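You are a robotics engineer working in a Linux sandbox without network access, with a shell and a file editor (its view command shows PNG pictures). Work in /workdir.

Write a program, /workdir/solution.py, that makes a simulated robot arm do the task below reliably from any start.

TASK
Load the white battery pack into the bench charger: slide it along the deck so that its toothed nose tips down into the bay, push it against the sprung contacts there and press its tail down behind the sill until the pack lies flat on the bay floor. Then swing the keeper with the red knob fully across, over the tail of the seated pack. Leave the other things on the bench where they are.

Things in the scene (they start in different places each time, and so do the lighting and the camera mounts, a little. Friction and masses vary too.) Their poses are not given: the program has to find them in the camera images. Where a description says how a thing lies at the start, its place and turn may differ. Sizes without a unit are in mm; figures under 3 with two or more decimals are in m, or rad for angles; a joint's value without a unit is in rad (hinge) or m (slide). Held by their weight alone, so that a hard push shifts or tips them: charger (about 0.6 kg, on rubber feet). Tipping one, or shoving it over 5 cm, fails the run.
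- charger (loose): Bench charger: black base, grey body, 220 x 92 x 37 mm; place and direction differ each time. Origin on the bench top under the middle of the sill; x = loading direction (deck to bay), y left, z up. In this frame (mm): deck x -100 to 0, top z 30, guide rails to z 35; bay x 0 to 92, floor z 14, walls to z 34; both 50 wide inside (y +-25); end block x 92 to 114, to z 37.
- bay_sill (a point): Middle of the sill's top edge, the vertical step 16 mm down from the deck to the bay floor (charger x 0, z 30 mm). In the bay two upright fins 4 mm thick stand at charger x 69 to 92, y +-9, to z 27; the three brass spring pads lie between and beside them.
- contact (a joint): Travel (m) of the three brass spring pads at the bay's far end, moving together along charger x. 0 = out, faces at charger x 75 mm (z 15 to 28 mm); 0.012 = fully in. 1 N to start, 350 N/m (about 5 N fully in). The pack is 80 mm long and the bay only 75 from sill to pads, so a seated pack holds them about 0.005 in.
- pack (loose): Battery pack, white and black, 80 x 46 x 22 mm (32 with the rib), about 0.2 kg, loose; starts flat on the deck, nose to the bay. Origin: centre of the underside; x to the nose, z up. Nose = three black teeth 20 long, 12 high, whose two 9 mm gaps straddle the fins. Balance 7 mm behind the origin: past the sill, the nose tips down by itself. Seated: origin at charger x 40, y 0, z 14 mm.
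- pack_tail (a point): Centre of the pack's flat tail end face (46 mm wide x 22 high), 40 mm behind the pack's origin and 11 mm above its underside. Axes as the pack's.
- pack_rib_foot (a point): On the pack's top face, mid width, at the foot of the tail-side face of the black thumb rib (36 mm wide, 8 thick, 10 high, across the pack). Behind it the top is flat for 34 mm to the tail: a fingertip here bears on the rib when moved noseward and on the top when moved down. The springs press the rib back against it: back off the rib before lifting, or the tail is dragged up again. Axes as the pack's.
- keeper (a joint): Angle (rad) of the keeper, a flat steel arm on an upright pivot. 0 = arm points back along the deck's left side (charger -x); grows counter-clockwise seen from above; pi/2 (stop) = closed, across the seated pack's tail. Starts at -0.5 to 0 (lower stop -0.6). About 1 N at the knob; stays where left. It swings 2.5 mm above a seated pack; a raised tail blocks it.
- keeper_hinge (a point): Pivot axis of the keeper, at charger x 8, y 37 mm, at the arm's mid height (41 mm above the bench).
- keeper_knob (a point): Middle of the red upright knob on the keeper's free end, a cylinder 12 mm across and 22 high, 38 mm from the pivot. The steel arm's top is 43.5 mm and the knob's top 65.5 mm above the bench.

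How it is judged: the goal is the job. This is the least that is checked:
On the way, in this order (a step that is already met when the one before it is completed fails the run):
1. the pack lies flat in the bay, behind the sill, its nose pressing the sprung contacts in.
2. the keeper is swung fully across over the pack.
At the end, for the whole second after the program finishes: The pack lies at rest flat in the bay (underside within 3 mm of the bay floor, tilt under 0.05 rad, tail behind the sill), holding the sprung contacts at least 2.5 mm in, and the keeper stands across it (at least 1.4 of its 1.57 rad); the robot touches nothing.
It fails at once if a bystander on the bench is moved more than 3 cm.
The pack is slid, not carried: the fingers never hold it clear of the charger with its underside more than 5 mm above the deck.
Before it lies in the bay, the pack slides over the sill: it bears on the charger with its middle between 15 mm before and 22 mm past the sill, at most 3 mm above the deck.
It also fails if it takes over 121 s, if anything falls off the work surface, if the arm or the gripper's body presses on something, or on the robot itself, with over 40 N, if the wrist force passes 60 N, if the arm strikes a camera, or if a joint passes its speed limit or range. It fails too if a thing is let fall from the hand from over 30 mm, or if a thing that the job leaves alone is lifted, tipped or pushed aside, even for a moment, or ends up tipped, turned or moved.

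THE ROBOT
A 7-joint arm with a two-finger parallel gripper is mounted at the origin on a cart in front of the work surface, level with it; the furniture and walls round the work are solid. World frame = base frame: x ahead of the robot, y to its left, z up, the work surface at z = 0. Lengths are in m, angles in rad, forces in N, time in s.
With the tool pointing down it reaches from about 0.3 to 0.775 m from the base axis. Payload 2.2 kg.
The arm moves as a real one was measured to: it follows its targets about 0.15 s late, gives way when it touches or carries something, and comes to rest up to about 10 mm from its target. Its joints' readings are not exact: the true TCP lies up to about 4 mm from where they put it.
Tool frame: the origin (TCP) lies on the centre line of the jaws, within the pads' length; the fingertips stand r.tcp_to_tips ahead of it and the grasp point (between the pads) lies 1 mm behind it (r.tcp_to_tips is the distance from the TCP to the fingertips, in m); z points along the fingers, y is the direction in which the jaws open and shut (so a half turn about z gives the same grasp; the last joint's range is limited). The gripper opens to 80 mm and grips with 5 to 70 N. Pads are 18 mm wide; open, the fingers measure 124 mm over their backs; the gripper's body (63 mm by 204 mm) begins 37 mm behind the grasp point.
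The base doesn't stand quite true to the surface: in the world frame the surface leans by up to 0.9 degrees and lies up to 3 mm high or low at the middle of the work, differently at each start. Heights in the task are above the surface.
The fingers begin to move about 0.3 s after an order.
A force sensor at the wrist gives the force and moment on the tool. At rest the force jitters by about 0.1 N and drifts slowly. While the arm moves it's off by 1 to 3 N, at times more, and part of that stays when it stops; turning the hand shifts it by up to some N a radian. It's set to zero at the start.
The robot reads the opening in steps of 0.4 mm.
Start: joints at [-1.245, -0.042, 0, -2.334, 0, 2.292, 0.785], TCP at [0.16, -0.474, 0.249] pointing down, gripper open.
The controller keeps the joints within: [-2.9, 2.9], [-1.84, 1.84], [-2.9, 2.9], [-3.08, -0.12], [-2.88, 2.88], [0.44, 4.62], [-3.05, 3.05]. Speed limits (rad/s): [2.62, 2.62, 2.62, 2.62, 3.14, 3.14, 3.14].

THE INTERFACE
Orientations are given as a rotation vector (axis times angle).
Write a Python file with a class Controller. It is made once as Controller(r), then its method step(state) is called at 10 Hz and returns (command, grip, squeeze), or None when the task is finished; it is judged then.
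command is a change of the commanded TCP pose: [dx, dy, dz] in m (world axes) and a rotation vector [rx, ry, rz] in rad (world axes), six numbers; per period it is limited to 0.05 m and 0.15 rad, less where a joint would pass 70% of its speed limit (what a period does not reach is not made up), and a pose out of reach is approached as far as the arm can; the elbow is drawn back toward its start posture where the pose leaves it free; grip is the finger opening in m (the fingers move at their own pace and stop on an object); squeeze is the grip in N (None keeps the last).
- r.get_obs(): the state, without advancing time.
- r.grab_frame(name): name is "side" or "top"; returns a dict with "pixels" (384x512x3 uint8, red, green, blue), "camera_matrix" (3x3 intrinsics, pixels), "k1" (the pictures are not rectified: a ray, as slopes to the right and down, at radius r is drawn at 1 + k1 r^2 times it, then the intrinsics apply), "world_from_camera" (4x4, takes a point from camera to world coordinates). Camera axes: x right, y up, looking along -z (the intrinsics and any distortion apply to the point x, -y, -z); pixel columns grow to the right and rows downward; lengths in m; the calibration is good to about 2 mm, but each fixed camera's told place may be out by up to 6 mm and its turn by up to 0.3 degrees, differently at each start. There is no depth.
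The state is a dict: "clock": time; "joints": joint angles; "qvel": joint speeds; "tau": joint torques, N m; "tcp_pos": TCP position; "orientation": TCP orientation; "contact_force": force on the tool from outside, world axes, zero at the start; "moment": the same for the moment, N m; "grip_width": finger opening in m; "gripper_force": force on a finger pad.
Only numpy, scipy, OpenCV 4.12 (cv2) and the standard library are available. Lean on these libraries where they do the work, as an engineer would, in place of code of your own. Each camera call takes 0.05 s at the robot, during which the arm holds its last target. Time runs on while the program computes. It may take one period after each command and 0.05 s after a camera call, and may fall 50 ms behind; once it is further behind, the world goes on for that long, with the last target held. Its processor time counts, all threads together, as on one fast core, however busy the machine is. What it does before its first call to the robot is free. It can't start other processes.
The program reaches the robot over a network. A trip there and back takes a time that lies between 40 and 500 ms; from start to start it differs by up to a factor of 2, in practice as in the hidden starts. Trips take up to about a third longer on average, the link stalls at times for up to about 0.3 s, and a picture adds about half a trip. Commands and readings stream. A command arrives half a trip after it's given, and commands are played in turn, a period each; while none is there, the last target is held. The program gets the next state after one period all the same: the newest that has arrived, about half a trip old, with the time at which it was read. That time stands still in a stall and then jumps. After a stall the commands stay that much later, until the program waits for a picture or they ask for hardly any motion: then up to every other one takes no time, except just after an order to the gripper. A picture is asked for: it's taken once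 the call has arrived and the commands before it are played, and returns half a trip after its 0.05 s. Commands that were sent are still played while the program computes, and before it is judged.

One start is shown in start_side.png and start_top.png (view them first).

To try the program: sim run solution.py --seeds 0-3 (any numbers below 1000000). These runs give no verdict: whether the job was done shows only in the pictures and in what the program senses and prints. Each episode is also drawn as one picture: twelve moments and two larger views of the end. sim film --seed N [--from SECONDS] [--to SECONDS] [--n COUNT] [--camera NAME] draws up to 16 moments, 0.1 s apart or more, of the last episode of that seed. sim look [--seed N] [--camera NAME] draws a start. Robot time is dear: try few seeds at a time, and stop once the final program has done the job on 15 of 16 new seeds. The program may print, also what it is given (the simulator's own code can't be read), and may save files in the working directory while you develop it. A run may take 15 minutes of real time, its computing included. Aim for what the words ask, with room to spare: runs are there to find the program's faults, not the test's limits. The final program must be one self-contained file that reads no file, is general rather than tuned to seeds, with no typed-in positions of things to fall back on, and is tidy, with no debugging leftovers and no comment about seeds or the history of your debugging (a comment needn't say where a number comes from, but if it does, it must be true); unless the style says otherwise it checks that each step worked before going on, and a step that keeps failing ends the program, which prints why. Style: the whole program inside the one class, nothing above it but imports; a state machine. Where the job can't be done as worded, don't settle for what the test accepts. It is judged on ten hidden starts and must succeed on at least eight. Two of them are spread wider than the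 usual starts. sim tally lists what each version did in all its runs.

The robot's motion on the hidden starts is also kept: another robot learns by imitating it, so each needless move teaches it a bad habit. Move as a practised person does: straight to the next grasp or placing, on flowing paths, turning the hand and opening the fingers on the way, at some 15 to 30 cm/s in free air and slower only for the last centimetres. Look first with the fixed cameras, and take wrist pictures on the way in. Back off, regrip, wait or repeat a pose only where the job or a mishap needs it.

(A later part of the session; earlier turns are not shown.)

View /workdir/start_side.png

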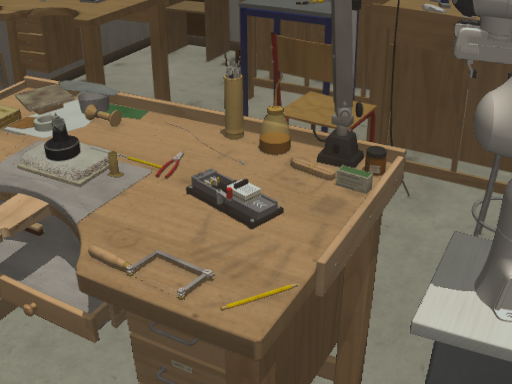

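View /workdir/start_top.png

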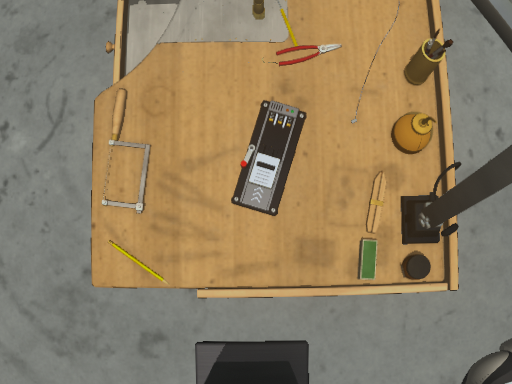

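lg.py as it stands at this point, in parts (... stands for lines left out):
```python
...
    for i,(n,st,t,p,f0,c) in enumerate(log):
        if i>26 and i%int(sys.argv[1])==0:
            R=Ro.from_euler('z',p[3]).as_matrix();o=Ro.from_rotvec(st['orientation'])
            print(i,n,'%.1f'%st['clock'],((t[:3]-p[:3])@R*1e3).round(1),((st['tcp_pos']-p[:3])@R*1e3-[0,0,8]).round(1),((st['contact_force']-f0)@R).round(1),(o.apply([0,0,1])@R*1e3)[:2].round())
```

```bash
cd /workdir; python3 - <<'E'
from lib import *
import glob
for fn in glob.glob('data/r_*'):
    log,pics,pt,ps=pickle.load(open(fn,'rb'));print(fn,pics[-1][2]['contact_force']-log[-1][4])
s=open('solution.py').read()
def rep(a,b):
    global s
    assert s.count(a)==1,a
    s=s.replace(a,b)
def between(a,b,new):
    global s
    s=s[:s.index(a)]+new+s[s.index(b):]
rep('import cv2\n','from collections import deque\n\nimport cv2\n')
rep('[0.004, 0.009, 0.004, 0.008, 0.012, 0.018, 0.010]','[0.0025, 0.008, 0.0025, 0.007, 0.008, 0.014, 0.008]')
rep('RIB_GAP = 0.004','RIB_GAP = 0.007')
rep('KNOB_STANDOFF = 0.018','KNOB_STANDOFF = 0.020')
rep('''remaining error at rest
''','''remaining tracking error
        self.trail = deque(maxlen=12)  # the latest targets, each with the trim it was sent with
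''')
between('        hover = self.over','    def sight','''        hover = self.over(x, 0.0, z + 0.020)
        start = self.target
        outward = start + (hover - start) * [0.35, 0.6, 0.0, 0.6]
        inward = hover + (start - hover) * [0.05, 0.02, 0.5, 0.0]
        yield from self.glide([outward, inward, hover + [0, 0, 0.02, 0], hover], [0.3, 0.3, 0.3, 0.1, 0.04])
        yield from self.hold(1)
        return self.sight()

''')
rep('''        self.trim = np.clip(self.trim + self.target[:3] - self.tip(), -0.01, 0.01)
        self.target = np.r_[self.tip(), self.target[3]]
''','''        self.trail.extend([self.trail[-1]] * self.trail.maxlen)  # all commands have been played
''')
rep('''        yield self.target
        return self.land()''','''        return self.land()''')
rep('''[0.04, 0.03, 0.012, 0.006]):
''','''[0.04, 0.03, 0.014, 0.007]):
            self.correct([0.3, 0.3, 0.3])
''')
between('        start = self.local_tip()','    def swing','''        x, _, z = self.local_tip()
        stroke = [(x + 0.002, z + 0.001, 0.06), (x + 0.014, z + 0.001, 0.06)] if self.pack[2] == 0 else []
        stroke += [point for point in ((0.004, on_deck - 0.001, 0.05), (0.020, on_deck - 0.005, 0.03))
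                   if point[0] > x + 0.014]
        stroke += [(self.PUSH_TO, on_deck - 0.010, 0.025), (self.PUSH_TO, seated - 0.004, 0.02)]
        path = [self.over(x, 0.0, z) for x, z, _ in stroke]
        for pose in self.glide(path, [0.06] + [speed for _, _, speed in stroke]):
            self.correct([0, 0.2, 0])
            yield pose
            if self.jammed():
                return self.withdraw("the pack jammed on its way into the bay")
        for tick in range(25):
            if self.local_tip()[2] < seated + 0.003:
                return self.swing()
            if self.jammed():
                break
            extra = 0.0008 * max(tick - 7, 0)
            yield self.over(self.PUSH_TO + extra, 0.0, seated - 0.004 - extra / 2)
        return self.withdraw("the pack's tail did not go down behind the sill")

''')
rep('    KNOB_STANDOFF =','    PUSH_TO = 0.036  # charger x aimed at by the fingertips; the arm gives way to the springs\n    KNOB_STANDOFF =')
rep('0.025) - 0.007','0.025) - 0.009')
rep('self.behind_knob(np.pi / 2, -0.005)]','self.behind_knob(np.pi / 2, -0.004)]')
rep('''        for pose in self.glide(path, speeds):
''','''        for pose in self.glide(path, speeds):
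            if self.local_tip()[1] > 0.012:
                self.correct([0.12, 0.12, 0.12])
''')
rep('self.keeper, 0.016, 0.3','self.keeper, 0.012, 0.3');rep('self.keeper, 0.014)','self.keeper, 0.012)')
rep('''    def command(self''','''    def correct(self, gains):
        """Adapt the trim, with a gain for each charger axis, to how far the fingertips are off their path.

        The readings are late, so they are compared with the nearest point of the recent path.
        """
        trail = np.array(self.trail)
        trail = np.linspace(trail[:-1], trail[1:], 10).reshape(-1, 6)
        tip = self.tip()
        nearest = trail[np.linalg.norm(trail[:, :3] - tip, axis=1).argmin()]
        needed = nearest[:3] + nearest[3:] - tip
        axes = Rotation.from_euler("z", self.charger[3])
        change = axes.apply(gains * axes.inv().apply(needed - self.trim))
        self.trim = np.clip(self.trim + change, -0.012, 0.012)

    def command(self''')
rep('''        return change
''','''        self.trail.append(np.r_[target[:3], self.trim])
        return change
''')
rep('seen = self.sample(frame, self.place(pose, points)).mean(-1)','seen = np.log(self.sample(frame, self.place(pose, points)).mean(-1) + 5)')
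rep('1.4 * rgb[..., 1]) / (rgb[..., 0] + 30)','1.4 * rgb[..., 1]) / (rgb[..., 0] + 10)')
open('solution.py','w').write(s)
E
sed -i 's/s.rest_force,s.sent\[0\]/s.rest_force,(s.trim,s.sent[0],s.sent[1].as_rotvec())/' mk.py; sed -i 's/\[:2\].round())/[:2].round(),(c[0]@R*1e3).round(1))/' lg.py
rm data/r_*; python3 mk.py; sim run dev.py --seeds 8-11;  python3 lg.py 3 data/r_*; python3 ends.py 2 data/r_*
```

View /workdir/side.png

```text
data/r_0.3956.pkl [-1.0353 -0.8049 -0.2128]
data/r_0.3901.pkl [ 0.0025  2.2267 -0.0915]
seed 8: ran (27.72 s, 1.05 s of it while the program computed)
  peaks (forces smoothed over 0.04 s; joint_speed as a share of its limit): {'wrist_N': 14.29, 'joint_speed': 0.39}
  printed:
    pack [-0.02  0.03  0.  ] 0.9610671 [-0.06 -0.32 -0.3  -0.29]
    keeper -0.45 0.59521693
    side [-0.0017 -0.0053  0.0069] 0.25287396
    wrist [-0.0021 -0.0019  0.    ] 0.60067755
    side [0.0046 0.0019 0.0008] 0.17481786
    keeper 1.41 0.28265363
    Looking again: the keeper is not seen fully across.
    Looking again: the charger is not to be seen.
    Looking again: the charger is not to be seen.
    Giving up: the charger is not to be seen.
    data/r_0.3901.pkl trim [-0.0008  0.0001  0.0012] bench 0.0017 [ 0.509 -0.029  0.002  0.229]
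seed 9: ran (28.0 s, 1.07 s of it while the program computed)
  peaks (forces smoothed over 0.04 s; joint_speed as a share of its limit): {'wrist_N': 13.89, 'joint_speed': 0.38}
  printed:
    pack [-0.024  0.03   0.   ] 0.979005 [ 0.01 -0.13 -0.17 -0.18]
    keeper -0.5 0.5693743
    side [-0.0046  0.0049 -0.0114] 0.20226964
    wrist [0.0056 0.0013 0.    ] 0.5064528
    side [0.0075 0.0031 0.0018] 0.19070807
    keeper 1.33 0.19480751
    Looking again: the keeper is not seen fully across.
    Looking again: the charger is not to be seen.
    Looking again: the charger is not to be seen.
    Giving up: the charger is not to be seen.
    data/r_0.3956.pkl trim [-0.0004  0.0005 -0.0002] bench 0.0004 [0.702 0.061 0.    0.219]
seed 10: ran (25.73 s, 1.12 s of it while the program computed)
  peaks (forces smoothed over 0.04 s; joint_speed as a share of its limit): {'wrist_N': 16.99, 'joint_speed': 0.38}
  printed:
    pack [-0.0275  0.03    0.    ] 0.94251627 [-0.1  -0.14 -0.15 -0.16]
    keeper -0.3 0.57093847
    side [ 0.0019  0.0015 -0.0009] 0.15527713
    wrist [-0.0009  0.      0.    ] 0.5140962
    side [0.0052 0.0021 0.001 ] 0.13971598
    keeper 1.29 0.26663685
    Looking again: the keeper is not seen fully across.
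    Looking again: the charger is not to be seen.
    Looking again: the charger is not to be seen.
    Giving up: the charger is not to be seen.
    data/r_0.4108.pkl trim [0.0006 0.0047 0.0014] bench 0.0044 [ 0.571  0.063  0.004 -0.284]
seed 11: ran (53.67 s, 1.1 s of it while the program computed)
  peaks (forces smoothed over 0.04 s; joint_speed as a share of its limit): {'wrist_N': 18.6, 'joint_speed': 0.39}
  printed:
    pack [-0.0375  0.03    0.    ] 0.94588053 [-0.   -0.05 -0.11 -0.15]
    keeper -0.03 0.70361865
    side [0.0162 0.0063 0.0048] 0.19846475
    wrist [-0.0081 -0.0006  0.    ] 0.6111905
    side [0.0027 0.0009 0.0011] 0.19871807
    keeper 1.37 0.32078946
    Looking again: the keeper is not seen fully across.
    pack [-0.0475  0.03    0.    ] 0.7323728 [-0.01 -0.03 -0.05 -0.06]
    keeper 1.64 0.52993673
    side [0.0162 0.0062 0.0049] 0.19884895
    wrist [-0.0082  0.0007  0.    ] 0.56497633
    Looking again: the fingertips did not meet the pack.
    pack [-0.0475  0.03    0.    ] 0.7313696 [-0.01 -0.02 -0.04 -0.06]
    keeper 1.64 0.5317373
    side [0.0162 0.0062 0.005 ] 0.19900396
    wrist [-0.0084  0.0004  0.    ] 0.57736117
    Looking again: the fingertips did not meet the pack.
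    pack [-0.0475  0.03    0.    ] 0.7315589 [-0.01 -0.03 -0.04 -0.06]
    keeper 1.64 0.53176975
    side [0.0162 0.0062 0.005 ] 0.1987536
    wrist [-0.0084  0.0004  0.    ] 0.5522976
    Giving up: the fingertips did not meet the pack.
    data/r_0.3769.pkl trim [0.004  0.0031 0.001 ] bench -0.0016 [ 5.530e-01 -4.200e-02 -2.000e-03  2.765e+00]
seed 8 drawn, picture: /workdir/pics/film_20_8.png
seed 9 drawn, picture: /workdir/pics/film_20_9.png
seed 10 drawn, picture: /workdir/pics/film_20_10.png
seed 11 drawn, picture: /workdir/pics/film_20_11.png
4 run
data/r_0.3769.pkl
27 approach 4.4 [-62.7  -4.  108.2] [-128.3 -106.9  193.6] [ 1.   2.2 -0.3] [ 12. -11.] [0. 0. 0.]
30 approach 4.7 [-59.7  -0.2  79.1] [-90. -44. 166.] [ 0.8  0.9 -0.2] [12.  1.] [0. 0. 0.]
33 approach 5.0 [-59.5   0.   72. ] [-70.7  -9.8 133.6] [ 1.4 -0.2  0.2] [-2.  4.] [0. 0. 0.]
36 land 6.1 [-59.5   0.   64.5] [-66.9  -1.8  69.3] [ 0.1 -0.2 -0.1] [-19.  -3.] [5.8 2.9 1. ]
39 land 6.4 [-59.5   0.   58.7] [-66.9  -1.9  69.3] [-0.2  0.1 -0.3] [-19.  -3.] [8.5 4.  0.9]
42 land 6.7 [-59.5   0.   54.2] [-64.8  -2.5  69.9] [-0.4  0.2 -0.7] [-15.  -4.] [8.6 4.7 0.6]
45 land 7.0 [-59.5   0.   50.3] [-56.9   0.6  65.2] [-0.1  0.4 -0.2] [-7. -4.] [5.1 3.7 0.6]
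48 land 7.3 [-59.5   0.   46.9] [-52.4   1.5  60.6] [-0.5 -0.2 -0.5] [-2. -7.] [2.6 2.7 0.8]
51 land 7.6 [-59.5  -0.   43.9] [-52.8   2.3  56.1] [-0.5 -0.3 -0. ] [-2. -9.] [1.9 2.4 0.8]
54 land 7.9 [-59.5   0.   41.2] [-53.6   1.8  52.4] [-0.2 -0.5 -0.3] [ -4. -11.] [1.7 2.6 0.6]
57 seat 8.2 [-55.4  -0.   47.7] [-54.7   1.6  52. ] [-4.  -1.8 10.4] [ -3. -11.] [1.3 2.4 0.6]
60 seat 8.5 [-40.2  -0.   52.9] [-54.7   1.6  51.9] [-4.9 -2.  13.9] [ -2. -12.] [1.3 1.6 0.6]
63 seat 8.8 [-23.5   0.   52.2] [-54.7   1.6  51.9] [-4.1 -1.5 12.5] [ -0. -11.] [1.3 1.2 0.6]
66 seat 9.1 [-7.8  0.  51.4] [-48.2  -0.1  55.1] [-0.3 -0.7 -0.5] [ 6. -3.] [1.3 1.3 0.6]
69 seat 9.4 [ 6.4  0.  50. ] [-37.3  -3.4  55.2] [-1.7  1.5  0.5] [ 5. -2.] [1.3 2.8 0.6]
72 seat 9.7 [17.5  0.  47.6] [-20.2  -4.5  54.2] [-1.7  0.8  0.7] [ 5. -2.] [1.3 4.1 0.6]
75 seat 10.0 [26.1 -0.  45.1] [-5.6 -4.6 53.5] [-0.9 -0.3  1.6] [ 5. -2.] [1.3 5.  0.6]
78 seat 10.3 [32.9  0.  41.6] [ 8.4 -3.5 53.7] [ 0.  -0.3  2.2] [ 6. -2.] [1.3 5.7 0.6]
81 seat 10.6 [35.7 -0.  35.5] [18.7 -1.8 50.7] [-0.9 -0.5  3.8] [ 6. -2.] [1.3 5.8 0.6]
84 seat 10.9 [36.  0. 32.] [26.1 -1.  49.1] [-3.1 -0.5  6.5] [ 4. -3.] [1.3 5.9 0.6]
87 seat 11.2 [36.  0. 32.] [29.4 -0.6 48.4] [-5.4 -1.5 10.7] [ 1. -5.] [1.3 5.9 0.6]
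90 seat 11.5 [36.  0. 32.] [28.9 -0.3 40.9] [-4.6 -0.7 -0.8] [-8. -8.] [1.3 5.9 0.6]
93 swing 11.8 [26.4 -0.  34. ] [31.   0.5 37.3] [-5.1 -1.1  4.5] [-8. -9.] [1.3 5.9 0.6]
96 swing 12.1 [16.5 -0.  39.2] [31.   0.5 37.2] [-6.2 -1.6  5.6] [-8. -9.] [1.3 5.9 0.6]
99 swing 12.4 [13.7  5.7 55.5] [30.9  0.6 37.2] [-4.2 -3.6  5.4] [ -8. -10.] [1.3 5.9 0.6]
102 swing 12.7 [ 8.7 43.2 55.8] [28.5  2.1 37.2] [ 1.2 -1.9  1.6] [-3. -9.] [1.3 5.9 0.6]
105 swing 13.0 [-6. 68. 55.] [17.9  8.  41.6] [-0.1 -0.4 -0.4] [-5. -6.] [1.3 5.9 0.6]
108 swing 13.3 [-28.7  66.1  55. ] [15.6 24.1 57.6] [0.5 0.  0.9] [11. -0.] [0.3 5.7 0.8]
111 swing 13.6 [-33.2  48.6  55. ] [-1.4 64.1 54.9] [-0.9 -0.1 -0.4] [0. 3.] [0.8 5.9 0.5]
114 swing 13.9 [-34.2  30.   55. ] [-12.8  78.7  53.6] [ 0.1  0.9 -0.3] [-6.  0.] [0.6 3.8 0.8]
117 swing 14.2 [-27.2  12.7  55. ] [-27.3  67.5  54. ] [-0.3  0.4 -0.2] [-9. -6.] [0.9 3.2 1.3]
120 swing 14.5 [-15.4   1.2  55. ] [-31.3  47.7  54.2] [-0.3  0.2  0.2] [-8. -8.] [0.3 4.1 1.4]
123 swing 14.8 [-8. -1. 55.] [-29.1  26.5  54.6] [-1.   3.7 -0.9] [-7. -5.] [-0.6  4.   1.4]
126 swing 15.1 [-8. -1. 55.] [-22.1  10.8  56.3] [-0.7  1.7  0.6] [-2. -2.] [-0.6  4.   1.4]
129 swing 15.4 [-8. -1. 55.] [-16.7   2.   56.8] [-2.   0.6 -0.1] [1. 0.] [-0.6  4.   1.4]
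132 check 15.7 [-18.6  -1.   64.6] [-13.7   0.9  56.5] [-1.1  0.2  0.9] [ 0. -0.] [-0.6  4.   1.4]
135 check 16.0 [-29.3  -1.  100.3] [-13.3   0.4  56.5] [-0.7  1.4  0.4] [ 1. -0.] [-0.6  4.   1.4]
138 check 16.3 [-32.  -1. 115.] [-13.4   0.7  56.1] [-0.6  0.9 -0.1] [ 1. -3.] [-0.6  4.   1.4]
141 withdraw 17.5 [-29.2  -0.1  97.9] [-32.7   0.5 114.2] [-0.5  1.  -0.1] [-0. -3.] [-0.6  4.   1.4]
144 withdraw 17.8 [-24.3   1.7  64. ] [-32.7   0.6 114.2] [-0.8  0.7 -0.3] [-0. -3.] [-0.6  4.   1.4]
147 withdraw 18.1 [-25.2   2.   62.6] [-33.9  -0.  112.8] [-0.7  0.5 -0.1] [-3. -6.] [-0.6  4.   1.4]
150 withdraw 18.4 [-26.3   2.   95.7] [-31.9   1.9  89.6] [-0.6  0.3 -0.2] [-3. -0.] [-0.6  4.   1.4]
153 withdraw 18.7 [-25.3  -7.4 123.7] [-27.    4.   61.2] [-0.2  1.  -0.9] [-8.  4.] [-0.6  4.   1.4]
156 withdraw 19.0 [-20.4 -53.8 148.1] [-24.    5.5  68.8] [-0.1  0.6 -0.9] [1. 3.] [-0.6  4.   1.4]
159 withdraw 19.3 [ -14.8 -106.4  163. ] [-21.8   4.1 105.8] [-0.5  1.8  0.9] [ 5. -1.] [-0.6  4.   1.4]
162 withdraw 19.6 [  -9.3 -159.   173.8] [-19.  -24.8 131.6] [-0.4  0.4 -0.6] [ 2. -6.] [-0.6  4.   1.4]
165 withdraw 19.9 [  -5.1 -198.5  180.4] [-14.  -78.7 152.8] [ 0.9 -1.  -0.5] [  1. -12.] [-0.6  4.   1.4]
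168 withdraw 20.2 [  -4.3 -206.1  181.6] [ -10.5 -130.3  164.9] [ 0.5 -1.   1.1] [  1. -15.] [-0.6  4.   1.4]
171 approach 22.4 [ 19.  207.3 181.6] [ 22.5 210.3 178.9] [ 0.3 -0.  -0. ] [-1. 10.] [ 0.6 -4.   1.4]
174 approach 22.7 [ 14.3 178.8 181. ] [ 22.5 210.3 178.9] [ 0.5 -0.2  0.1] [-1. 10.] [ 0.6 -4.   1.4]
177 approach 23.0 [ -0.4 117.1 175.2] [ 22.5 210.1 178.9] [0.5 0.  0.2] [-1. 10.] [ 0.6 -4.   1.4]
180 approach 23.3 [-31.   50.8 153.4] [ 20.1 193.2 179.9] [ 0.1 -0.4 -0. ] [-4.  6.] [ 0.6 -4.   1.4]
183 approach 23.6 [-60.   11.1 123.7] [ 14.9 155.1 181.4] [ 0.2 -0.3 -1. ] [-9.  1.] [ 0.6 -4.   1.4]
186 approach 23.9 [-68.2   1.3  97.2] [ -5.6  79.8 175.2] [ 0.6 -0.4  0.6] [-17.  -8.] [ 0.6 -4.   1.4]
189 approach 24.2 [-69.5   0.   73.9] [-36.9  26.7 147.9] [ 0.5  0.8 -1.1] [ -8. -15.] [ 0.6 -4.   1.4]
192 land 24.5 [-68.4  -2.5  70.5] [-57.9  -4.1 116.4] [ 0.7 -1.8  0. ] [  5. -16.] [-0.9 -2.5  1.2]
195 land 25.7 [-69.5   0.   62.9] [-63.   -8.3  72.5] [-0.1 -0.  -0.3] [ 13. -15.] [-3.2 -0.3  1. ]
198 land 26.0 [-69.5  -0.   57.7] [-63.   -8.3  72.6] [ 0.1  0.2 -0.3] [ 13. -15.] [-4.   0.5  0.9]
201 land 26.3 [-69.5  -0.   53.4] [-67.5  -0.9  71.2] [-0.1  0.6 -0.1] [  9. -10.] [-3.  -1.6  0.7]
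204 land 26.5 [-69.5  -0.   49.8] [-69.5   0.9  63.4] [-0.1  0.  -0.2] [  9. -10.] [-3.  -1.8  0.7]
207 land 26.9 [-69.5  -0.   46.5] [-70.    0.9  59.3] [ 0.3 -0.1 -0. ] [  9. -10.] [-3.2 -1.   0.8]
210 land 27.2 [-69.5  -0.   43.6] [-69.5   1.   54.8] [ 0.  -0.1 -0. ] [ 9. -9.] [-3.5 -0.9  0.8]
213 land 27.4 [-69.5  -0.   41. ] [-69.6   1.   51.8] [ 0.3 -0.4 -0.3] [  9. -10.] [-3.1 -2.1  0.7]
216 land 27.8 [-69.5  -0.   38.7] [-69.7   1.   48.7] [ 0.4 -0.  -0. ] [  9. -10.] [-3.  -2.5  0.8]
219 land 28.1 [-69.5  -0.   36.5] [-69.9   0.9  45.8] [ 0.3 -0.2 -0.2] [  9. -10.] [-3.  -2.1  0.8]
222 withdraw 28.4 [-75.    0.5  41.3] [-69.8   0.9  43.3] [ 0.3 -0.1 -0.2] [  9. -10.] [-3.1 -1.9  0.8]
225 withdraw 28.6 [-80.8   0.8  52.2] [-69.7   0.8  41.1] [ 0.3 -0.3 -0.5] [  9. -10.] [-3.1 -1.9  0.8]
228 withdraw 29.0 [-81.7   0.8  88.8] [-69.8   0.8  39.3] [ 0.2 -0.  -0.4] [ 10. -10.] [-3.1 -1.9  0.8]
231 withdraw 29.2 [-78.1   9.4 119. ] [-77.7   1.2  45.4] [-0.5 -0.  -0.2] [ -2. -10.] [-3.1 -1.9  0.8]
234 withdraw 29.6 [-58.5  56.1 146.7] [-87.4  -0.5  62.5] [ 0.1 -0.  -0.4] [ -9. -12.] [-3.1 -1.9  0.8]
237 withdraw 29.9 [-31.1 121.4 165.8] [-88.5  -0.7 100.7] [-0.7 -1.6  1.4] [ -4. -10.] [-3.1 -1.9  0.8]
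240 withdraw 30.1 [ -7.2 178.1 177. ] [-82.8  21.9 126.7] [ 0.5 -0.6 -0.4] [-1. -2.] [-3.1 -1.9  0.8]
243 withdraw 30.5 [  3.7 204.  181.3] [-64.4  85.9 155.6] [ 1.6 -0.6  0.2] [-9.  4.] [-3.1 -1.9  0.8]
246 withdraw 30.8 [  4.6 206.1 181.6] [-32.7 152.9 171.4] [ 0.5  1.7 -1. ] [2. 9.] [-3.1 -1.9  0.8]
249 approach 33.0 [  2.3 202.  181.5] [ -2.4 211.3 182.1] [ 0.  -0.2 -0.3] [9. 6.] [-3.1 -1.9  0.8]
252 approach 33.3 [ -2.4 162.2 180.2] [ -2.4 211.3 182.1] [ 0.  -0.2 -0.4] [9. 6.] [-3.1 -1.9  0.8]
255 approach 33.6 [-17.9  91.2 169.9] [ -2.4 209.6 182. ] [0.3 0.2 0.1] [9. 6.] [-3.1 -1.9  0.8]
258 approach 33.9 [-45.8  35.  143.7] [ -4.  186.3 181.9] [ 0.1  0.4 -0.4] [8. 1.] [-3.1 -1.9  0.8]
261 approach 34.2 [-65.3   4.8 115. ] [ -6.9 131.9 182. ] [ 1.   1.1 -1.8] [ 1. -6.] [-3.1 -1.9  0.8]
264 approach 34.5 [-69.1   0.4  86.4] [-24.5  57.8 167.1] [ 1.5 -0.2  1.5] [-3. -9.] [-3.1 -1.9  0.8]
267 approach 34.8 [-69.5  -0.   72. ] [-51.9  17.6 136.1] [-0.8 -1.3 -1.2] [ 1. -7.] [-3.1 -1.9  0.8]
270 land 36.0 [-69.1  -0.8  67.5] [-66.4  -5.1  71.7] [ 0.   0.2 -0. ] [12. -9.] [-3.9 -0.9  1. ]
273 land 36.2 [-69.5  -0.   60.9] [-66.5  -5.   71.7] [-0.1  0.2 -0.1] [12. -9.] [-4.4 -0.3  1.1]
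276 land 36.5 [-69.5   0.   56.1] [-66.9  -3.9  71.7] [-0.1 -0.1 -0.2] [12. -8.] [-4.4 -0.4  1.1]
279 land 36.9 [-69.5  -0.   52.1] [-70.8   4.1  68.1] [-0.4  1.2 -0. ] [ 7. -2.] [-3.2 -3.3 -0.1]
282 land 37.1 [-69.5  -0.   48.6] [-71.3   3.9  61.9] [-0.1  0.7 -0.4] [ 7. -3.] [-2.8 -4.1  0.5]
285 land 37.4 [-69.5  -0.   45.5] [-70.9   3.   57.6] [-0.2 -0.3  0.7] [ 8. -3.] [-2.9 -3.7  0.9]
288 land 37.7 [-69.5  -0.   42.7] [-69.8  -0.1  52.9] [ 0.1  0.2 -0.1] [ 8. -3.] [-3.2 -2.9  0.5]
291 land 38.0 [-69.5  -0.   40.2] [-69.6  -0.1  50.3] [ 0.1 -0.1  0.2] [ 7. -2.] [-3.  -3.3  0.2]
294 land 38.3 [-69.5  -0.   37.9] [-69.8   0.4  47.9] [-0.1 -0.1 -0.2] [ 7. -1.] [-2.8 -3.9  0.4]
297 land 38.6 [-69.5  -0.   36. ] [-69.9   0.7  44.3] [-0.1 -0.2 -0.2] [ 7. -0.] [-2.7 -4.2  0.7]
300 withdraw 38.9 [-79.    0.4  44.6] [-69.7  -0.   41.8] [-0.1 -0.2  0.1] [7. 0.] [-2.7 -4.2  0.7]
303 withdraw 39.2 [-81.3   0.4  61.2] [-69.4  -0.8  40. ] [-0.4 -0.1  0.4] [7. 1.] [-2.7 -4.2  0.7]
306 withdraw 39.5 [-81.7   0.4 100.1] [-71.    0.6  39.7] [-0.1 -0.8 -0.3] [5. 2.] [-2.7 -4.2  0.7]
309 withdraw 39.9 [-73.3  20.6 128.9] [-82.8   0.7  49.2] [ 0.5 -0.5 -1.2] [-12.   1.] [-2.7 -4.2  0.7]
312 withdraw 40.1 [-49.2  77.8 154.2] [-87.6  -0.8  70.8] [ 0.1  0.3 -2.1] [-9.  3.] [-2.7 -4.2  0.7]
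315 withdraw 40.5 [-21.7 143.4 170.5] [-87.3  -0.5 110.5] [ 0.2 -0.6 -0.4] [-6.  7.] [-2.7 -4.2  0.7]
318 withdraw 40.8 [ -2.  190.4 179.1] [-79.6  36.4 135.5] [-0.1 -1.7 -0.4] [-9. 17.] [-2.7 -4.2  0.7]
321 withdraw 41.0 [  4.6 206.1 181.6] [-55.9 102.3 160.5] [-0.1 -0.3  0.9] [-6. 16.] [-2.7 -4.2  0.7]
324 survey 41.4 [  4.6 206.1 181.6] [-24.4 166.9 174.7] [1.4 0.1 0.5] [ 5. 13.] [-2.7 -4.2  0.7]
327 approach 43.6 [  1.3 192.1 181.4] [ -2.  208.9 182.1] [0.1 0.1 0.2] [10.  9.] [-2.7 -4.2  0.7]
330 approach 43.9 [ -5.8 141.3 178.5] [ -2.  208.9 182.1] [-0.4  0.2  0. ] [10.  9.] [-2.7 -4.2  0.7]
333 approach 44.2 [-26.4  68.6 162.6] [ -2.2 204.3 181.9] [ 0.2  0.8 -0.5] [10.  7.] [-2.7 -4.2  0.7]
336 approach 44.5 [-54.5  21.2 133.4] [ -4.3 170.5 182.1] [0.5 2.2 0.1] [6. 1.] [-2.7 -4.2  0.7]
339 approach 44.8 [-67.1   2.5 107.2] [ -9.8 106.4 180.3] [ 0.7 -1.   1.7] [-2. -7.] [-2.7 -4.2  0.7]
342 approach 45.1 [-69.4   0.1  79. ] [-31.8  42.  159. ] [-0.8 -0.9  1.6] [-3. -8.] [-2.7 -4.2  0.7]
345 approach 45.4 [-69.5  -0.   72. ] [-58.4   5.5 125.2] [-0.1 -1.   1.2] [ 3. -7.] [-2.7 -4.2  0.7]
348 land 46.5 [-69.4  -0.1  65. ] [-65.6  -7.3  71.1] [ 0.1  0.1 -0.1] [14. -9.] [-4.3 -1.4  1.3]
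351 land 46.8 [-69.5  -0.   59.2] [-65.6  -7.2  71.1] [-0.2 -0.2 -0.1] [14. -9.] [-4.9 -0.5  1.5]
354 land 47.1 [-69.5  -0.   54.7] [-67.9  -2.3  71.6] [ 0.1 -0.2 -0.3] [10. -5.] [-4.4 -1.7  1.3]
357 land 47.4 [-69.5  -0.   50.9] [-71.1   3.3  66.7] [ 0.3 -0.2 -0.2] [ 7. -1.] [-3.1 -4.1  0.2]
360 land 47.7 [-69.5  -0.   47.5] [-71.7   3.2  61. ] [0.1 0.  0.3] [ 7. -1.] [-2.7 -4.1  0.9]
363 land 48.0 [-69.5  -0.   44.6] [-70.7   1.5  56.1] [ 0.3 -0.4 -0.5] [ 8. -2.] [-3.1 -3.3  1.3]
366 land 48.3 [-69.5  -0.   41.9] [-69.8  -0.5  52.1] [-0.1  0.2  0.2] [ 7. -2.] [-3.2 -3.   0.8]
< truncated 66 characters >0.4] [ 7. -1.] [-3.  -3.6  0.5]
372 land 48.9 [-69.5  -0.   37.2] [-70.    0.8  47.1] [-0.1 -0.1  0.2] [ 7. -0.] [-2.7 -4.3  0.8]
375 withdraw 49.2 [-70.9   0.1  37.3] [-69.8   0.4  43.8] [ 0.2 -0.2  0.1] [7. 0.] [-2.6 -4.4  1. ]
378 withdraw 49.5 [-80.2   0.4  46.9] [-69.7  -0.4  41.5] [-0.1  0.   0.1] [7. 1.] [-2.6 -4.4  1. ]
381 withdraw 49.8 [-81.6   0.4  74.2] [-69.3  -1.   39.7] [ 0.3 -0.3 -0.2] [7. 1.] [-2.6 -4.4  1. ]
384 withdraw 50.1 [-80.8   2.7 109.5] [-74.    1.5  42.1] [-0.   0.2 -0.2] [-1.  3.] [-2.6 -4.4  1. ]
387 withdraw 50.4 [-66.7  36.2 138.1] [-87.2  -0.6  55.7] [-0.6 -0.1  0.2] [-17.   0.] [-2.6 -4.4  1. ]
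390 withdraw 50.7 [-40.2  99.4 160.4] [-88.2  -2.   88.2] [ 0.   0.4 -0.1] [-9.  4.] [-2.6 -4.4  1. ]
393 withdraw 51.0 [-13.8 162.4 174.2] [-84.4   6.8 119.7] [-1.4 -1.8 -1.9] [-4. 12.] [-2.6 -4.4  1. ]
396 withdraw 51.3 [  1.6 199.1 180.5] [-74.4  58.1 146.1] [ 0.5 -0.4  0.3] [-12.  16.] [-2.6 -4.4  1. ]
399 withdraw 51.6 [  4.6 206.1 181.6] [-43.2 127.6 166.8] [ 2.9 -1.5  0.3] [-1. 15.] [-2.6 -4.4  1. ]
data/r_0.3901.pkl
27 approach 4.3 [-44.2  -0.6  95.4] [-159.5  -49.2  198.1] [ 2.5  0.9 -1.7] [ -3. -25.] [0. 0. 0.]
30 approach 4.6 [-42.   -0.   73.9] [-94.6 -14.3 162.5] [3.5 0.4 0.6] [5. 3.] [0. 0. 0.]
33 land 4.9 [-44.9  -2.8  70.7] [-63.8  -2.  128.6] [0.3 1.3 0.7] [-4. 16.] [ 2.1 -0.5  0.7]
36 land 6.2 [-42.   -0.   63.3] [-53.   -2.5  69.5] [ 0.1 -0.1 -0.1] [-14.  11.] [ 5.5 -1.1  1.9]
39 land 6.5 [-42.    0.   57.9] [-52.9  -2.5  69.5] [ 0.2 -0.2 -0.3] [-14.  11.] [ 6.6 -1.2  2.3]
42 land 6.8 [-42.    0.   53.6] [-40.9  -2.1  73.8] [0.6 0.2 0.6] [2. 2.] [ 2.6 -1.4  0. ]
45 land 7.1 [-42.   -0.   49.9] [-38.4  -2.   66. ] [ 0.5 -0.2 -0.6] [-2.  3.] [ 0.8 -0.5  0.1]
48 land 7.4 [-42.    0.   46.6] [-38.1  -2.7  61.2] [-0.1 -0.2 -0.3] [-4.  0.] [1.4 0.8 1.3]
51 land 7.7 [-42.    0.   43.7] [-40.   -3.5  54.3] [-0.1  0.5 -0.2] [-7. -1.] [2.2 1.6 1.4]
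54 seat 8.0 [-34.9   0.   52.3] [-39.7  -3.4  51.9] [-3.8 -0.  11.1] [-6. -5.] [2.2 1.8 1.4]
57 seat 8.3 [-18.6   0.   52.5] [-39.1  -3.3  51.9] [-4.  -0.7 12.4] [-4. -7.] [2.2 3.1 1.4]
60 seat 8.6 [-2.8  0.  51.3] [-38.1  -2.5  52.3] [-0.5 -0.3 -0.5] [-3. -6.] [2.2 3.9 1.4]
63 seat 8.9 [10.7  0.  49.3] [-29.3   3.   55.7] [-0.5 -0.5 -0.1] [ 6. -2.] [2.2 2.4 1.4]
66 seat 9.2 [20.7  0.  46.7] [-14.5   4.4  55.4] [-1.2 -1.1  0.4] [ 6. -2.] [2.2 0.7 1.4]
69 seat 9.5 [28.7  0.  44.3] [ 0.8  4.7 53.9] [-0.4  0.5  1.4] [ 7. -2.] [ 2.2 -0.2  1.4]
72 seat 9.8 [34.3 -0.  39.6] [12.7  1.3 51.5] [-0.1  0.3  2.1] [ 6. -5.] [ 2.2 -0.   1.4]
75 seat 10.0 [36.   0.  33.4] [20.1  0.1 49.7] [-0.6  1.1  1.9] [ 4. -6.] [2.2 0.4 1.4]
78 seat 10.4 [36.  0. 32.] [26.6  0.1 48.3] [-3.3  1.6  6.2] [-0. -5.] [2.2 0.4 1.4]
81 seat 10.7 [36.  0. 32.] [30.   0.1 47.5] [-5.8  1.6 10.4] [ 1. -7.] [2.2 0.4 1.4]
84 swing 11.0 [30.3  0.  33.2] [30.3 -0.6 36.5] [-3.4  0.4  0.1] [-11.  -3.] [2.2 0.4 1.4]
87 swing 11.3 [18.6  0.  36. ] [31.5 -0.7 36.4] [-3.7  0.6  1.8] [-10.  -4.] [2.2 0.4 1.4]
90 swing 11.6 [14.7  1.  51.8] [31.3 -0.7 36.3] [-2.   1.   1.6] [-11.  -4.] [2.2 0.4 1.4]
93 swing 11.9 [14.3 28.4 56.8] [29.4 -1.4 36.1] [0.6 0.5 0.6] [-9. -4.] [2.2 0.4 1.4]
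96 swing 12.2 [12.  64.6 55. ] [19.6 -3.5 38.7] [-0.2  0.5 -0. ] [-10.  -6.] [2.2 0.4 1.4]
99 swing 12.5 [-9.6 79.5 55. ] [17.6  5.6 53.8] [ 1.  -1.6  1.5] [ 2. -1.] [2.2 0.4 1.4]
102 swing 12.8 [-20.9  68.4  55. ] [19.5 49.2 55.6] [0.  0.8 0.5] [-3.  5.] [0.8 0.4 1.6]
105 swing 13.1 [-31.5  53.1  55. ] [10.3 75.3 53.3] [ 0.8 -0.6  0.2] [-11.   3.] [-0.1 -0.5  1.9]
108 swing 13.4 [-34.6  34.8  55. ] [-10.4  76.3  53.9] [-0.7  0.2 -0.6] [-12.  -1.] [ 0.3 -0.3  2.3]
111 swing 13.7 [-29.6  16.9  55. ] [-22.9  61.7  55.1] [ 1.5  1.5 -0. ] [-8. -1.] [-0.2  0.3  2. ]
114 swing 14.0 [-18.5   3.6  55. ] [-31.1  44.   55.7] [0.6 1.4 0.3] [-6.  1.] [-1.1  0.4  1.9]
117 swing 14.3 [-9.6 -0.9 55. ] [-33.1  27.2  57.3] [ 1.6  2.7 -0.3] [-1.  1.] [-1.1  0.1  1.4]
120 swing 14.6 [-8. -1. 55.] [-30.9  12.   57.8] [-0.9  3.9  0.2] [ 2. -2.] [-0.7  0.2  1.2]
123 swing 14.9 [-8. -1. 55.] [-21.5   0.3  57.8] [-1.6  0.8 -1.3] [ 1. -1.] [-0.7  0.2  1.2]
126 check 15.2 [-9.6 -1.  55.2] [-14.2  -1.8  56.6] [0.3 1.9 0.4] [2. 1.] [-0.7  0.2  1.2]
129 check 15.5 [-22.9  -1.   75.3] [-13.5  -1.7  56.4] [-0.3  1.6  0.5] [2. 1.] [-0.7  0.2  1.2]
132 check 15.8 [-30.9  -1.  108.5] [-13.4  -1.5  56.1] [-0.   1.8  0.8] [ 0. -2.] [-0.7  0.2  1.2]
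135 withdraw 16.1 [-31.7  -1.  113.1] [-15.5  -2.2  56.2] [ 0.8  1.9 -0.6] [-1.  2.] [-0.7  0.2  1.2]
138 withdraw 17.2 [-27.8  -1.6  85.3] [-34.4  -2.8 113.8] [0.5 2.4 0.2] [-4. -3.] [-0.7  0.2  1.2]
141 withdraw 17.5 [-25.1  -2.2  59.3] [-34.4  -2.8 113.8] [0.6 1.9 0. ] [-4. -3.] [-0.7  0.2  1.2]
144 withdraw 17.8 [-26.9  -2.2  68.5] [-35.1  -1.5 109.2] [1.2 2.7 0.8] [-6. -2.] [-0.7  0.2  1.2]
147 withdraw 18.1 [-27.5  -2.2 104.6] [-31.1  -1.1  76.3] [ 0.9  2.5 -0.6] [-4.  8.] [-0.7  0.2  1.2]
150 withdraw 18.4 [-36.7 -18.5 131.7] [-28.4  -1.9  62.6] [0.8 2.4 0.2] [-4. 10.] [-0.7  0.2  1.2]
153 withdraw 18.7 [-59.8 -59.1 152.1] [-26.6  -3.4  68.5] [ 1.   2.  -1.2] [1. 6.] [-0.7  0.2  1.2]
156 withdraw 19.0 [ -83.1 -100.1  164.5] [-25.4  -6.9 106.9] [0.7 2.7 1.1] [ 2. -3.] [-0.7  0.2  1.2]
159 withdraw 19.3 [-106.3 -141.1  173.6] [-40.6 -32.2 133. ] [ 1.7  2.3 -0.1] [-3. -4.] [-0.7  0.2  1.2]
162 withdraw 19.6 [-120.  -165.1  178. ] [-62.7 -69.7 150.8] [ 0.8  0.4 -1.4] [-6. -8.] [-0.7  0.2  1.2]
165 withdraw 19.9 [-121.  -166.9  178.3] [ -89.8 -113.3  162.9] [1.2 0.8 1.1] [-7. -9.] [-0.7  0.2  1.2]
168 survey 24.0 [-121.  -166.9  178.3] [-126.4 -168.9  175.1] [-0.  -0.   0.1] [-3. -6.] [-0.7  0.2  1.2]
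data/r_0.3956.pkl
27 approach 4.4 [-115.2  -22.   160.1] [-320.9  -99.8  219.3] [-0.1  2.6 -0.3] [  9. -15.] [0. 0. 0.]
30 approach 4.7 [-68.1  -5.  135. ] [-241.6  -64.9  206.5] [-0.4  1.6 -0.1] [22. -6.] [0. 0. 0.]
33 approach 5.0 [-52.9  -1.3 107. ] [-167.2  -35.5  185.2] [-0.4  1.8  0.7] [26. -3.] [0. 0. 0.]
36 approach 5.3 [-46.4  -0.1  79. ] [-94.5  -9.  154.6] [ 0.4 -0.3 -0.9] [42. 11.] [0. 0. 0.]
39 approach 5.6 [-46.   0.  72.] [-61.    0.6 126.1] [0.1 1.  0.4] [34. 13.] [0. 0. 0.]
42 land 6.7 [-45.7   0.2  65.5] [-44.8   0.4  72.9] [-0.2 -0.  -0.1] [ -3. -12.] [ 1.7  1.6 -1.4]
45 land 7.0 [-46.    0.   59.5] [-44.8   0.4  72.9] [-0.5 -0.2 -0.2] [ -3. -12.] [ 2.3  2.3 -2.2]
48 land 7.3 [-46.    0.   54.9] [-47.8  -1.2  67.9] [-0.9 -0.8  0.2] [-13. -11.] [ 3.   2.8 -2.5]
51 land 7.6 [-46.    0.   51.1] [-51.9  -2.3  56.2] [-0.7 -0.3 -0.3] [-21.  -8.] [ 6.4  4.2 -2.3]
54 land 7.9 [-46.   -0.   47.7] [-50.7   0.9  53.4] [-0.4  0.1 -0.5] [-17.  -9.] [ 8.   3.3 -2.3]
57 seat 8.2 [-41.3   0.   53. ] [-49.4   1.7  52. ] [-1.5 -0.8  2.3] [-14. -10.] [ 8.   2.8 -2.3]
60 seat 8.5 [-24.2  -0.   52.4] [-45.8   2.4  51.9] [-2.2  0.2  4.7] [-10. -10.] [ 8.   2.1 -2.3]
63 seat 8.8 [-8.2  0.  51.5] [-43.3   1.6  52.7] [-1.1  0.2 -0.2] [ -6. -10.] [ 8.   1.7 -2.3]
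66 seat 9.1 [ 6.1 -0.  50.1] [-34.3   2.6  52.4] [-1.5 -0.5 -0.2] [ 2. -8.] [ 8.   1.1 -2.3]
69 seat 9.4 [17.4  0.  47.6] [-18.3   1.   51.9] [-2.6  0.6  2. ] [ 2. -7.] [ 8.   0.9 -2.3]
72 seat 9.7 [26.   0.  45.1] [-3.5  0.7 52.1] [-1.6 -0.1  4.2] [ 1. -7.] [ 8.   0.9 -2.3]
75 seat 10.0 [32.8 -0.  41.6] [11.5 -0.1 50.8] [-0.5  0.6  3.8] [ 3. -7.] [ 8.   1.  -2.3]
78 seat 10.3 [35.7  0.  35.5] [21.4 -0.  48.4] [-1.   0.7  5.4] [ 0. -7.] [ 8.   1.  -2.3]
81 seat 10.6 [36. -0. 32.] [26.9  0.  47.3] [-4.4  0.7  7.2] [-8. -6.] [ 8.   1.  -2.3]
84 swing 10.9 [34.1 -0.  32.4] [29.1 -0.6 36.3] [-2.4 -0.8  1.4] [-21.  -7.] [ 8.   1.  -2.3]
87 swing 11.2 [22.3 -0.  34.9] [33.9 -1.  35.6] [-6.   0.4  7. ] [-14.  -8.] [ 8.   1.  -2.3]
90 swing 11.5 [15.1  0.  46.7] [34.4 -1.  35.6] [-6.1  0.3  7.3] [-14.  -8.] [ 8.   1.  -2.3]
93 swing 11.8 [14.4 16.2 57.3] [34.5 -1.2 35.7] [-4.1  2.4  4. ] [-13.  -5.] [ 8.   1.  -2.3]
96 swing 12.1 [14.5 57.  55. ] [31.9 -2.6 35.9] [-0.3  0.6 -0.2] [-2. -7.] [ 8.   1.  -2.3]
99 swing 12.4 [-1.3 78.4 55. ] [27.1 -0.4 49.3] [-1.1  0.1  0.3] [ 0. -5.] [ 8.   1.  -2.3]
102 swing 12.7 [-15.6  73.8  55. ] [25.7 33.9 54.7] [ 0.2 -0.9 -1. ] [-3. 11.] [ 5.5  1.1 -1.9]
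105 swing 13.0 [-28.4  59.2  55. ] [24.6 70.6 52.1] [0.4 0.2 0.4] [-4.  3.] [ 2.5  0.3 -1.3]
108 swing 13.3 [-34.4  41.5  55. ] [ 7.  82.3 50.7] [-0.5 -0.2 -0.1] [-8.  2.] [ 2.2 -1.9 -0.3]
111 swing 13.6 [-32.2  22.9  55. ] [-10.3  67.3  52.8] [ 1.3  1.  -0.7] [-7. -6.] [ 3.1  0.4 -0.1]
114 swing 13.9 [-22.4   7.1  55. ] [-24.2  49.   53.5] [-0.5  0.1 -0.1] [-5. -8.] [0.8 1.8 0.1]
117 swing 14.2 [-12.2  -0.2  55. ] [-28.8  31.2  55.2] [-1.8  0.7  0.4] [-4. -5.] [-0.5  0.9  0.1]
120 swing 14.5 [-8. -1. 55.] [-29.9  17.8  55.4] [-1.6  1.  -0.3] [-2. -5.] [-0.3  0.6 -0.2]
123 swing 14.8 [-8. -1. 55.] [-26.1   4.7  54.3] [-2.3 -0.8  0.5] [-2. -3.] [-0.3  0.6 -0.2]
126 swing 15.1 [-8. -1. 55.] [-18.3  -2.4  54.2] [-3.3 -0.9  0.5] [-4. -3.] [-0.3  0.6 -0.2]
129 check 15.4 [-13.8  -1.   57.8] [-15.3  -3.5  54. ] [-3.  -1.3  0.5] [-2. -2.] [-0.3  0.6 -0.2]
132 check 15.7 [-26.8  -1.   88.9] [-15.   -3.9  53.9] [-2.8 -1.   1.1] [-3. -6.] [-0.3  0.6 -0.2]
135 check 16.0 [-31.7  -1.  113.4] [-14.7  -3.6  53.4] [-2.7 -0.8  0.5] [-4. -5.] [-0.3  0.6 -0.2]
138 withdraw 17.1 [-30.7  -1.2 107.6] [-32.3  -2.  112.9] [-1.7 -0.3 -0.3] [-3.  3.] [-0.3  0.6 -0.2]
141 withdraw 17.4 [-25.   -2.   72.9] [-32.3  -2.  112.9] [-1.7 -0.7  0.1] [-3.  3.] [-0.3  0.6 -0.2]
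144 withdraw 17.8 [-23.8  -2.4  58.1] [-33.   -2.  112.2] [-1.6 -0.6  0.1] [-4.  3.] [-0.3  0.6 -0.2]
147 withdraw 18.1 [-25.5  -2.4  79.1] [-34.3  -2.3  99. ] [-1.3 -1.1  0.9] [-8. -2.] [-0.3  0.6 -0.2]
150 withdraw 18.3 [-26.5  -3.8 113.3] [-30.8  -3.5  62.7] [-2.5 -0.8 -0. ] [-8. -6.] [-0.3  0.6 -0.2]
153 withdraw 18.6 [-42.4 -32.  140.3] [-26.   -4.3  60.4] [-2.3 -0.7 -0.2] [-0. -7.] [-0.3  0.6 -0.2]
156 withdraw 18.9 [-65.8 -73.3 157.3] [-22.4  -4.5  91.7] [-0.8  1.3  0.5] [ 8. -0.] [-0.3  0.6 -0.2]
159 withdraw 19.2 [ -89.1 -114.7  168.7] [-27.7 -16.9 122.8] [-2.8 -1.  -0.6] [3. 1.] [-0.3  0.6 -0.2]
162 withdraw 19.6 [-111.  -153.5  176.9] [-46.5 -58.3 146.3] [-2.8 -0.8 -0.2] [ 6. -7.] [-0.3  0.6 -0.2]
165 withdraw 19.9 [-119.3 -168.1  179.6] [ -70.  -100.3  163.2] [-0.3  2.5  0.9] [ 11. -11.] [-0.3  0.6 -0.2]
168 survey 20.2 [-119.3 -168.1  179.6] [ -94.5 -142.2  172.5] [ 1.5 -0.3 -0.4] [ 11. -16.] [-0.3  0.6 -0.2]
171 end 26.2 [-119.3 -168.1  179.6] [-116.2 -173.9  178.9] [-0.3  0.1 -0.1] [14. -9.] [-0.3  0.6 -0.2]
data/r_0.4108.pkl
27 approach 4.1 [-62.8 -16.7 138.1] [-151.2 -152.   206.2] [-0.3  2.7 -1.5] [ 21. -14.] [0. 0. 0.]
30 approach 4.4 [-53.5  -4.4 108.7] [-106.5  -82.1  184.9] [ 0.1 -0.9  1.1] [22. -3.] [0. 0. 0.]
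33 approach 4.7 [-49.7  -0.2  79.2] [-74.5 -27.  153.5] [-0.  -0.7 -0.4] [7. 3.] [0. 0. 0.]
36 approach 5.0 [-49.5   0.   72. ] [-58.3  -9.9 122. ] [ 0.1 -0.1 -0.4] [-7.  4.] [0. 0. 0.]
39 land 6.0 [-49.5   0.   64.2] [-50.3  -1.1  73.5] [-0.1  0.1  0.4] [-6.  1.] [ 0.5  1.1 -1. ]
42 land 6.3 [-49.5   0.   58.5] [-50.2  -1.3  73.5] [ 0.4 -0.2  0.1] [-6.  1.] [ 0.5  1.7 -1.3]
45 land 6.6 [-49.5   0.   54.1] [-50.6  -2.   68.3] [-0.2 -0.3  0.4] [-4. -5.] [ 0.9  2.4 -1. ]
48 land 6.9 [-49.5   0.   50.2] [-50.6  -1.9  60.6] [ 0.2 -0.1  0.6] [-1. -9.] [ 1.5  3.1 -1.1]
51 land 7.2 [-49.5  -0.   46.9] [-50.4  -1.1  56.9] [ 0.7  0.1 -0.5] [  0. -10.] [ 1.5  3.2 -1.2]
54 seat 7.5 [-43.7   0.   52.8] [-49.5  -0.2  51.9] [-1.7 -0.9  6.8] [  2. -12.] [ 1.5  2.8 -1.2]
57 seat 7.8 [-26.6  -0.   52.5] [-48.8   0.4  51.8] [-2.8 -1.6 11.3] [  5. -12.] [ 1.5  2.5 -1.2]
60 seat 8.1 [-10.1   0.   51.7] [-43.6   0.2  54.3] [-0.2 -0.5 -0. ] [ 9. -3.] [ 1.5  2.5 -1.2]
63 seat 8.4 [ 4.7  0.  50.3] [-33.4  -4.8  52.4] [-1.4  0.4  1.2] [ 5. -2.] [ 1.5  4.2 -1.2]
66 seat 8.7 [16.6  0.  47.8] [-15.9  -4.8  51.8] [-1.  -0.4  2.4] [ 5. -2.] [ 1.5  5.8 -1.2]
69 seat 8.9 [25.5  0.  45.3] [-1.  -3.8 52.2] [-1.3 -0.7  2.7] [ 6. -2.] [ 1.5  6.5 -1.2]
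72 seat 9.2 [32.7  0.  41.8] [12.9 -2.1 50.9] [ 0.6 -0.8  4.3] [ 8. -2.] [ 1.5  6.9 -1.2]
75 seat 9.6 [35.7  0.  35.6] [22.  -1.7 48.6] [-1.1 -0.8  4.5] [ 6. -3.] [ 1.5  7.3 -1.2]
78 seat 9.9 [36.  0. 32.] [27.9 -1.6 47.2] [-3.4 -1.7  8. ] [ 1. -6.] [ 1.5  7.6 -1.2]
81 seat 10.2 [36.  0. 32.] [31.1 -1.4 45.7] [-1.5 -1.   2.3] [ 1. -7.] [ 1.5  7.6 -1.2]
84 swing 10.5 [26.4  0.  34. ] [32.4  1.  35.6] [-3.2 -2.   4.7] [ -7. -10.] [ 1.5  7.6 -1.2]
87 swing 10.8 [16.5 -0.  39.1] [32.5  1.  35.5] [-4.3 -2.4  6. ] [ -7. -10.] [ 1.5  7.6 -1.2]
90 swing 11.0 [14.1  5.6 55.4] [32.3  2.  35.6] [ 0.5 -3.2  2. ] [ -5. -12.] [ 1.5  7.6 -1.2]
93 swing 11.3 [12.3 42.9 55.8] [24.5  9.1 35.7] [ 0.4 -0.3  1.1] [-3. -6.] [ 1.5  7.6 -1.2]
96 swing 11.7 [ 2.5 70.7 55. ] [18.4 11.7 47.9] [ 0.  -0.4 -0.5] [2. 2.] [ 1.5  7.6 -1.2]
99 swing 11.9 [-19.7  74.7  55. ] [10.6 35.5 55.2] [ 1.  -1.   0.7] [1. 7.] [ 0.9  7.6 -0.7]
102 swing 12.3 [-28.6  59.   55. ] [ 1.3 73.7 53.1] [1.3 0.  0.3] [1. 6.] [ 1.6  7.7 -0.4]
105 swing 12.6 [-34.5  41.4  55. ] [-14.1  88.9  52.2] [-1.3  0.2  0.1] [-5.  0.] [0.7 4.3 0.2]
108 swing 12.9 [-32.3  23.   55. ] [-20.5  71.6  52.8] [ 1.  -0.3  0. ] [-8. -9.] [1.  4.3 0.7]
111 swing 13.2 [-22.6   7.2  55. ] [-29.4  52.7  52.7] [-1.9  1.8 -1.1] [ -7. -10.] [0.7 5.5 1.1]
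114 swing 13.4 [-12.2  -0.3  55. ] [-30.5  31.4  53.5] [-0.  -0.3 -0.1] [-9. -8.] [-0.3  5.1  1.4]
117 swing 13.8 [-8. -1. 55.] [-24.2  14.9  54.9] [-0.3  0.1 -0.7] [-7. -6.] [-0.8  4.7  1.4]
120 swing 14.1 [-8. -1. 55.] [-18.1   3.4  56.3] [-0.4  0.5 -0.3] [-4. -4.] [-0.8  4.7  1.4]
123 check 14.3 [-9.6 -1.  55.2] [-14.6   0.8  56.1] [-0.2 -0.5  0.5] [-2. -2.] [-0.8  4.7  1.4]
126 check 14.7 [-22.9  -1.   75.3] [-13.9   0.3  56. ] [0.1 0.6 0.1] [-2. -2.] [-0.8  4.7  1.4]
129 check 14.9 [-30.9  -1.  108.5] [-13.4   0.   55.7] [0.8 0.1 0.1] [-1. -5.] [-0.8  4.7  1.4]
132 withdraw 15.3 [-31.7  -0.8 113. ] [-16.8   4.   61.8] [-0.1  0.7 -1.4] [-1.  3.] [-0.8  4.7  1.4]
135 withdraw 16.2 [-28.1   2.   84. ] [-32.7   1.2 114.3] [1.2 0.1 0.4] [-0. -3.] [-0.8  4.7  1.4]
138 withdraw 16.5 [-26.6   4.   63.7] [-33.5   0.7 113.5] [1.3 0.  0.7] [-2. -4.] [-0.8  4.7  1.4]
141 withdraw 16.8 [-28.5   4.   81.4] [-33.5   2.  100.2] [0.3 0.9 1.5] [-1. -5.] [-0.8  4.7  1.4]
144 withdraw 17.1 [-28.8   2.7 114.5] [-30.    5.2  67. ] [ 1.  -0.3 -0.2] [-5. -1.] [-0.8  4.7  1.4]
147 withdraw 17.4 [-28.  -30.6 139.4] [-27.3   8.4  71.5] [ 1.5  0.1 -0.3] [3. 2.] [-0.8  4.7  1.4]
150 withdraw 17.7 [-26.6 -84.2 155.6] [-24.8   7.5 105.9] [ 0.2 -0.2  0.2] [6. 1.] [-0.8  4.7  1.4]
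153 withdraw 18.0 [ -25.3 -137.9  166.1] [-22.6 -21.4 131.4] [ 2.3  0.6 -0.2] [ 1. -5.] [-0.8  4.7  1.4]
156 withdraw 18.3 [ -24.  -187.   173.3] [-21.1 -75.4 150.7] [1.1 0.2 0.4] [  1. -12.] [-0.8  4.7  1.4]
159 withdraw 18.6 [ -23.6 -204.8  175.6] [ -20.3 -124.9  161.5] [ 0.2  0.5 -1.1] [  6. -12.] [-0.8  4.7  1.4]
162 survey 18.9 [ -23.6 -204.8  175.6] [ -21.1 -181.7  169.9] [-1.  -1.2  0.8] [  3. -14.] [-0.8  4.7  1.4]
165 end 24.0 [ -23.6 -204.8  175.6] [ -23.8 -204.9  172.3] [0.2 0.  0.3] [ -4. -10.] [-0.8  4.7  1.4]
```

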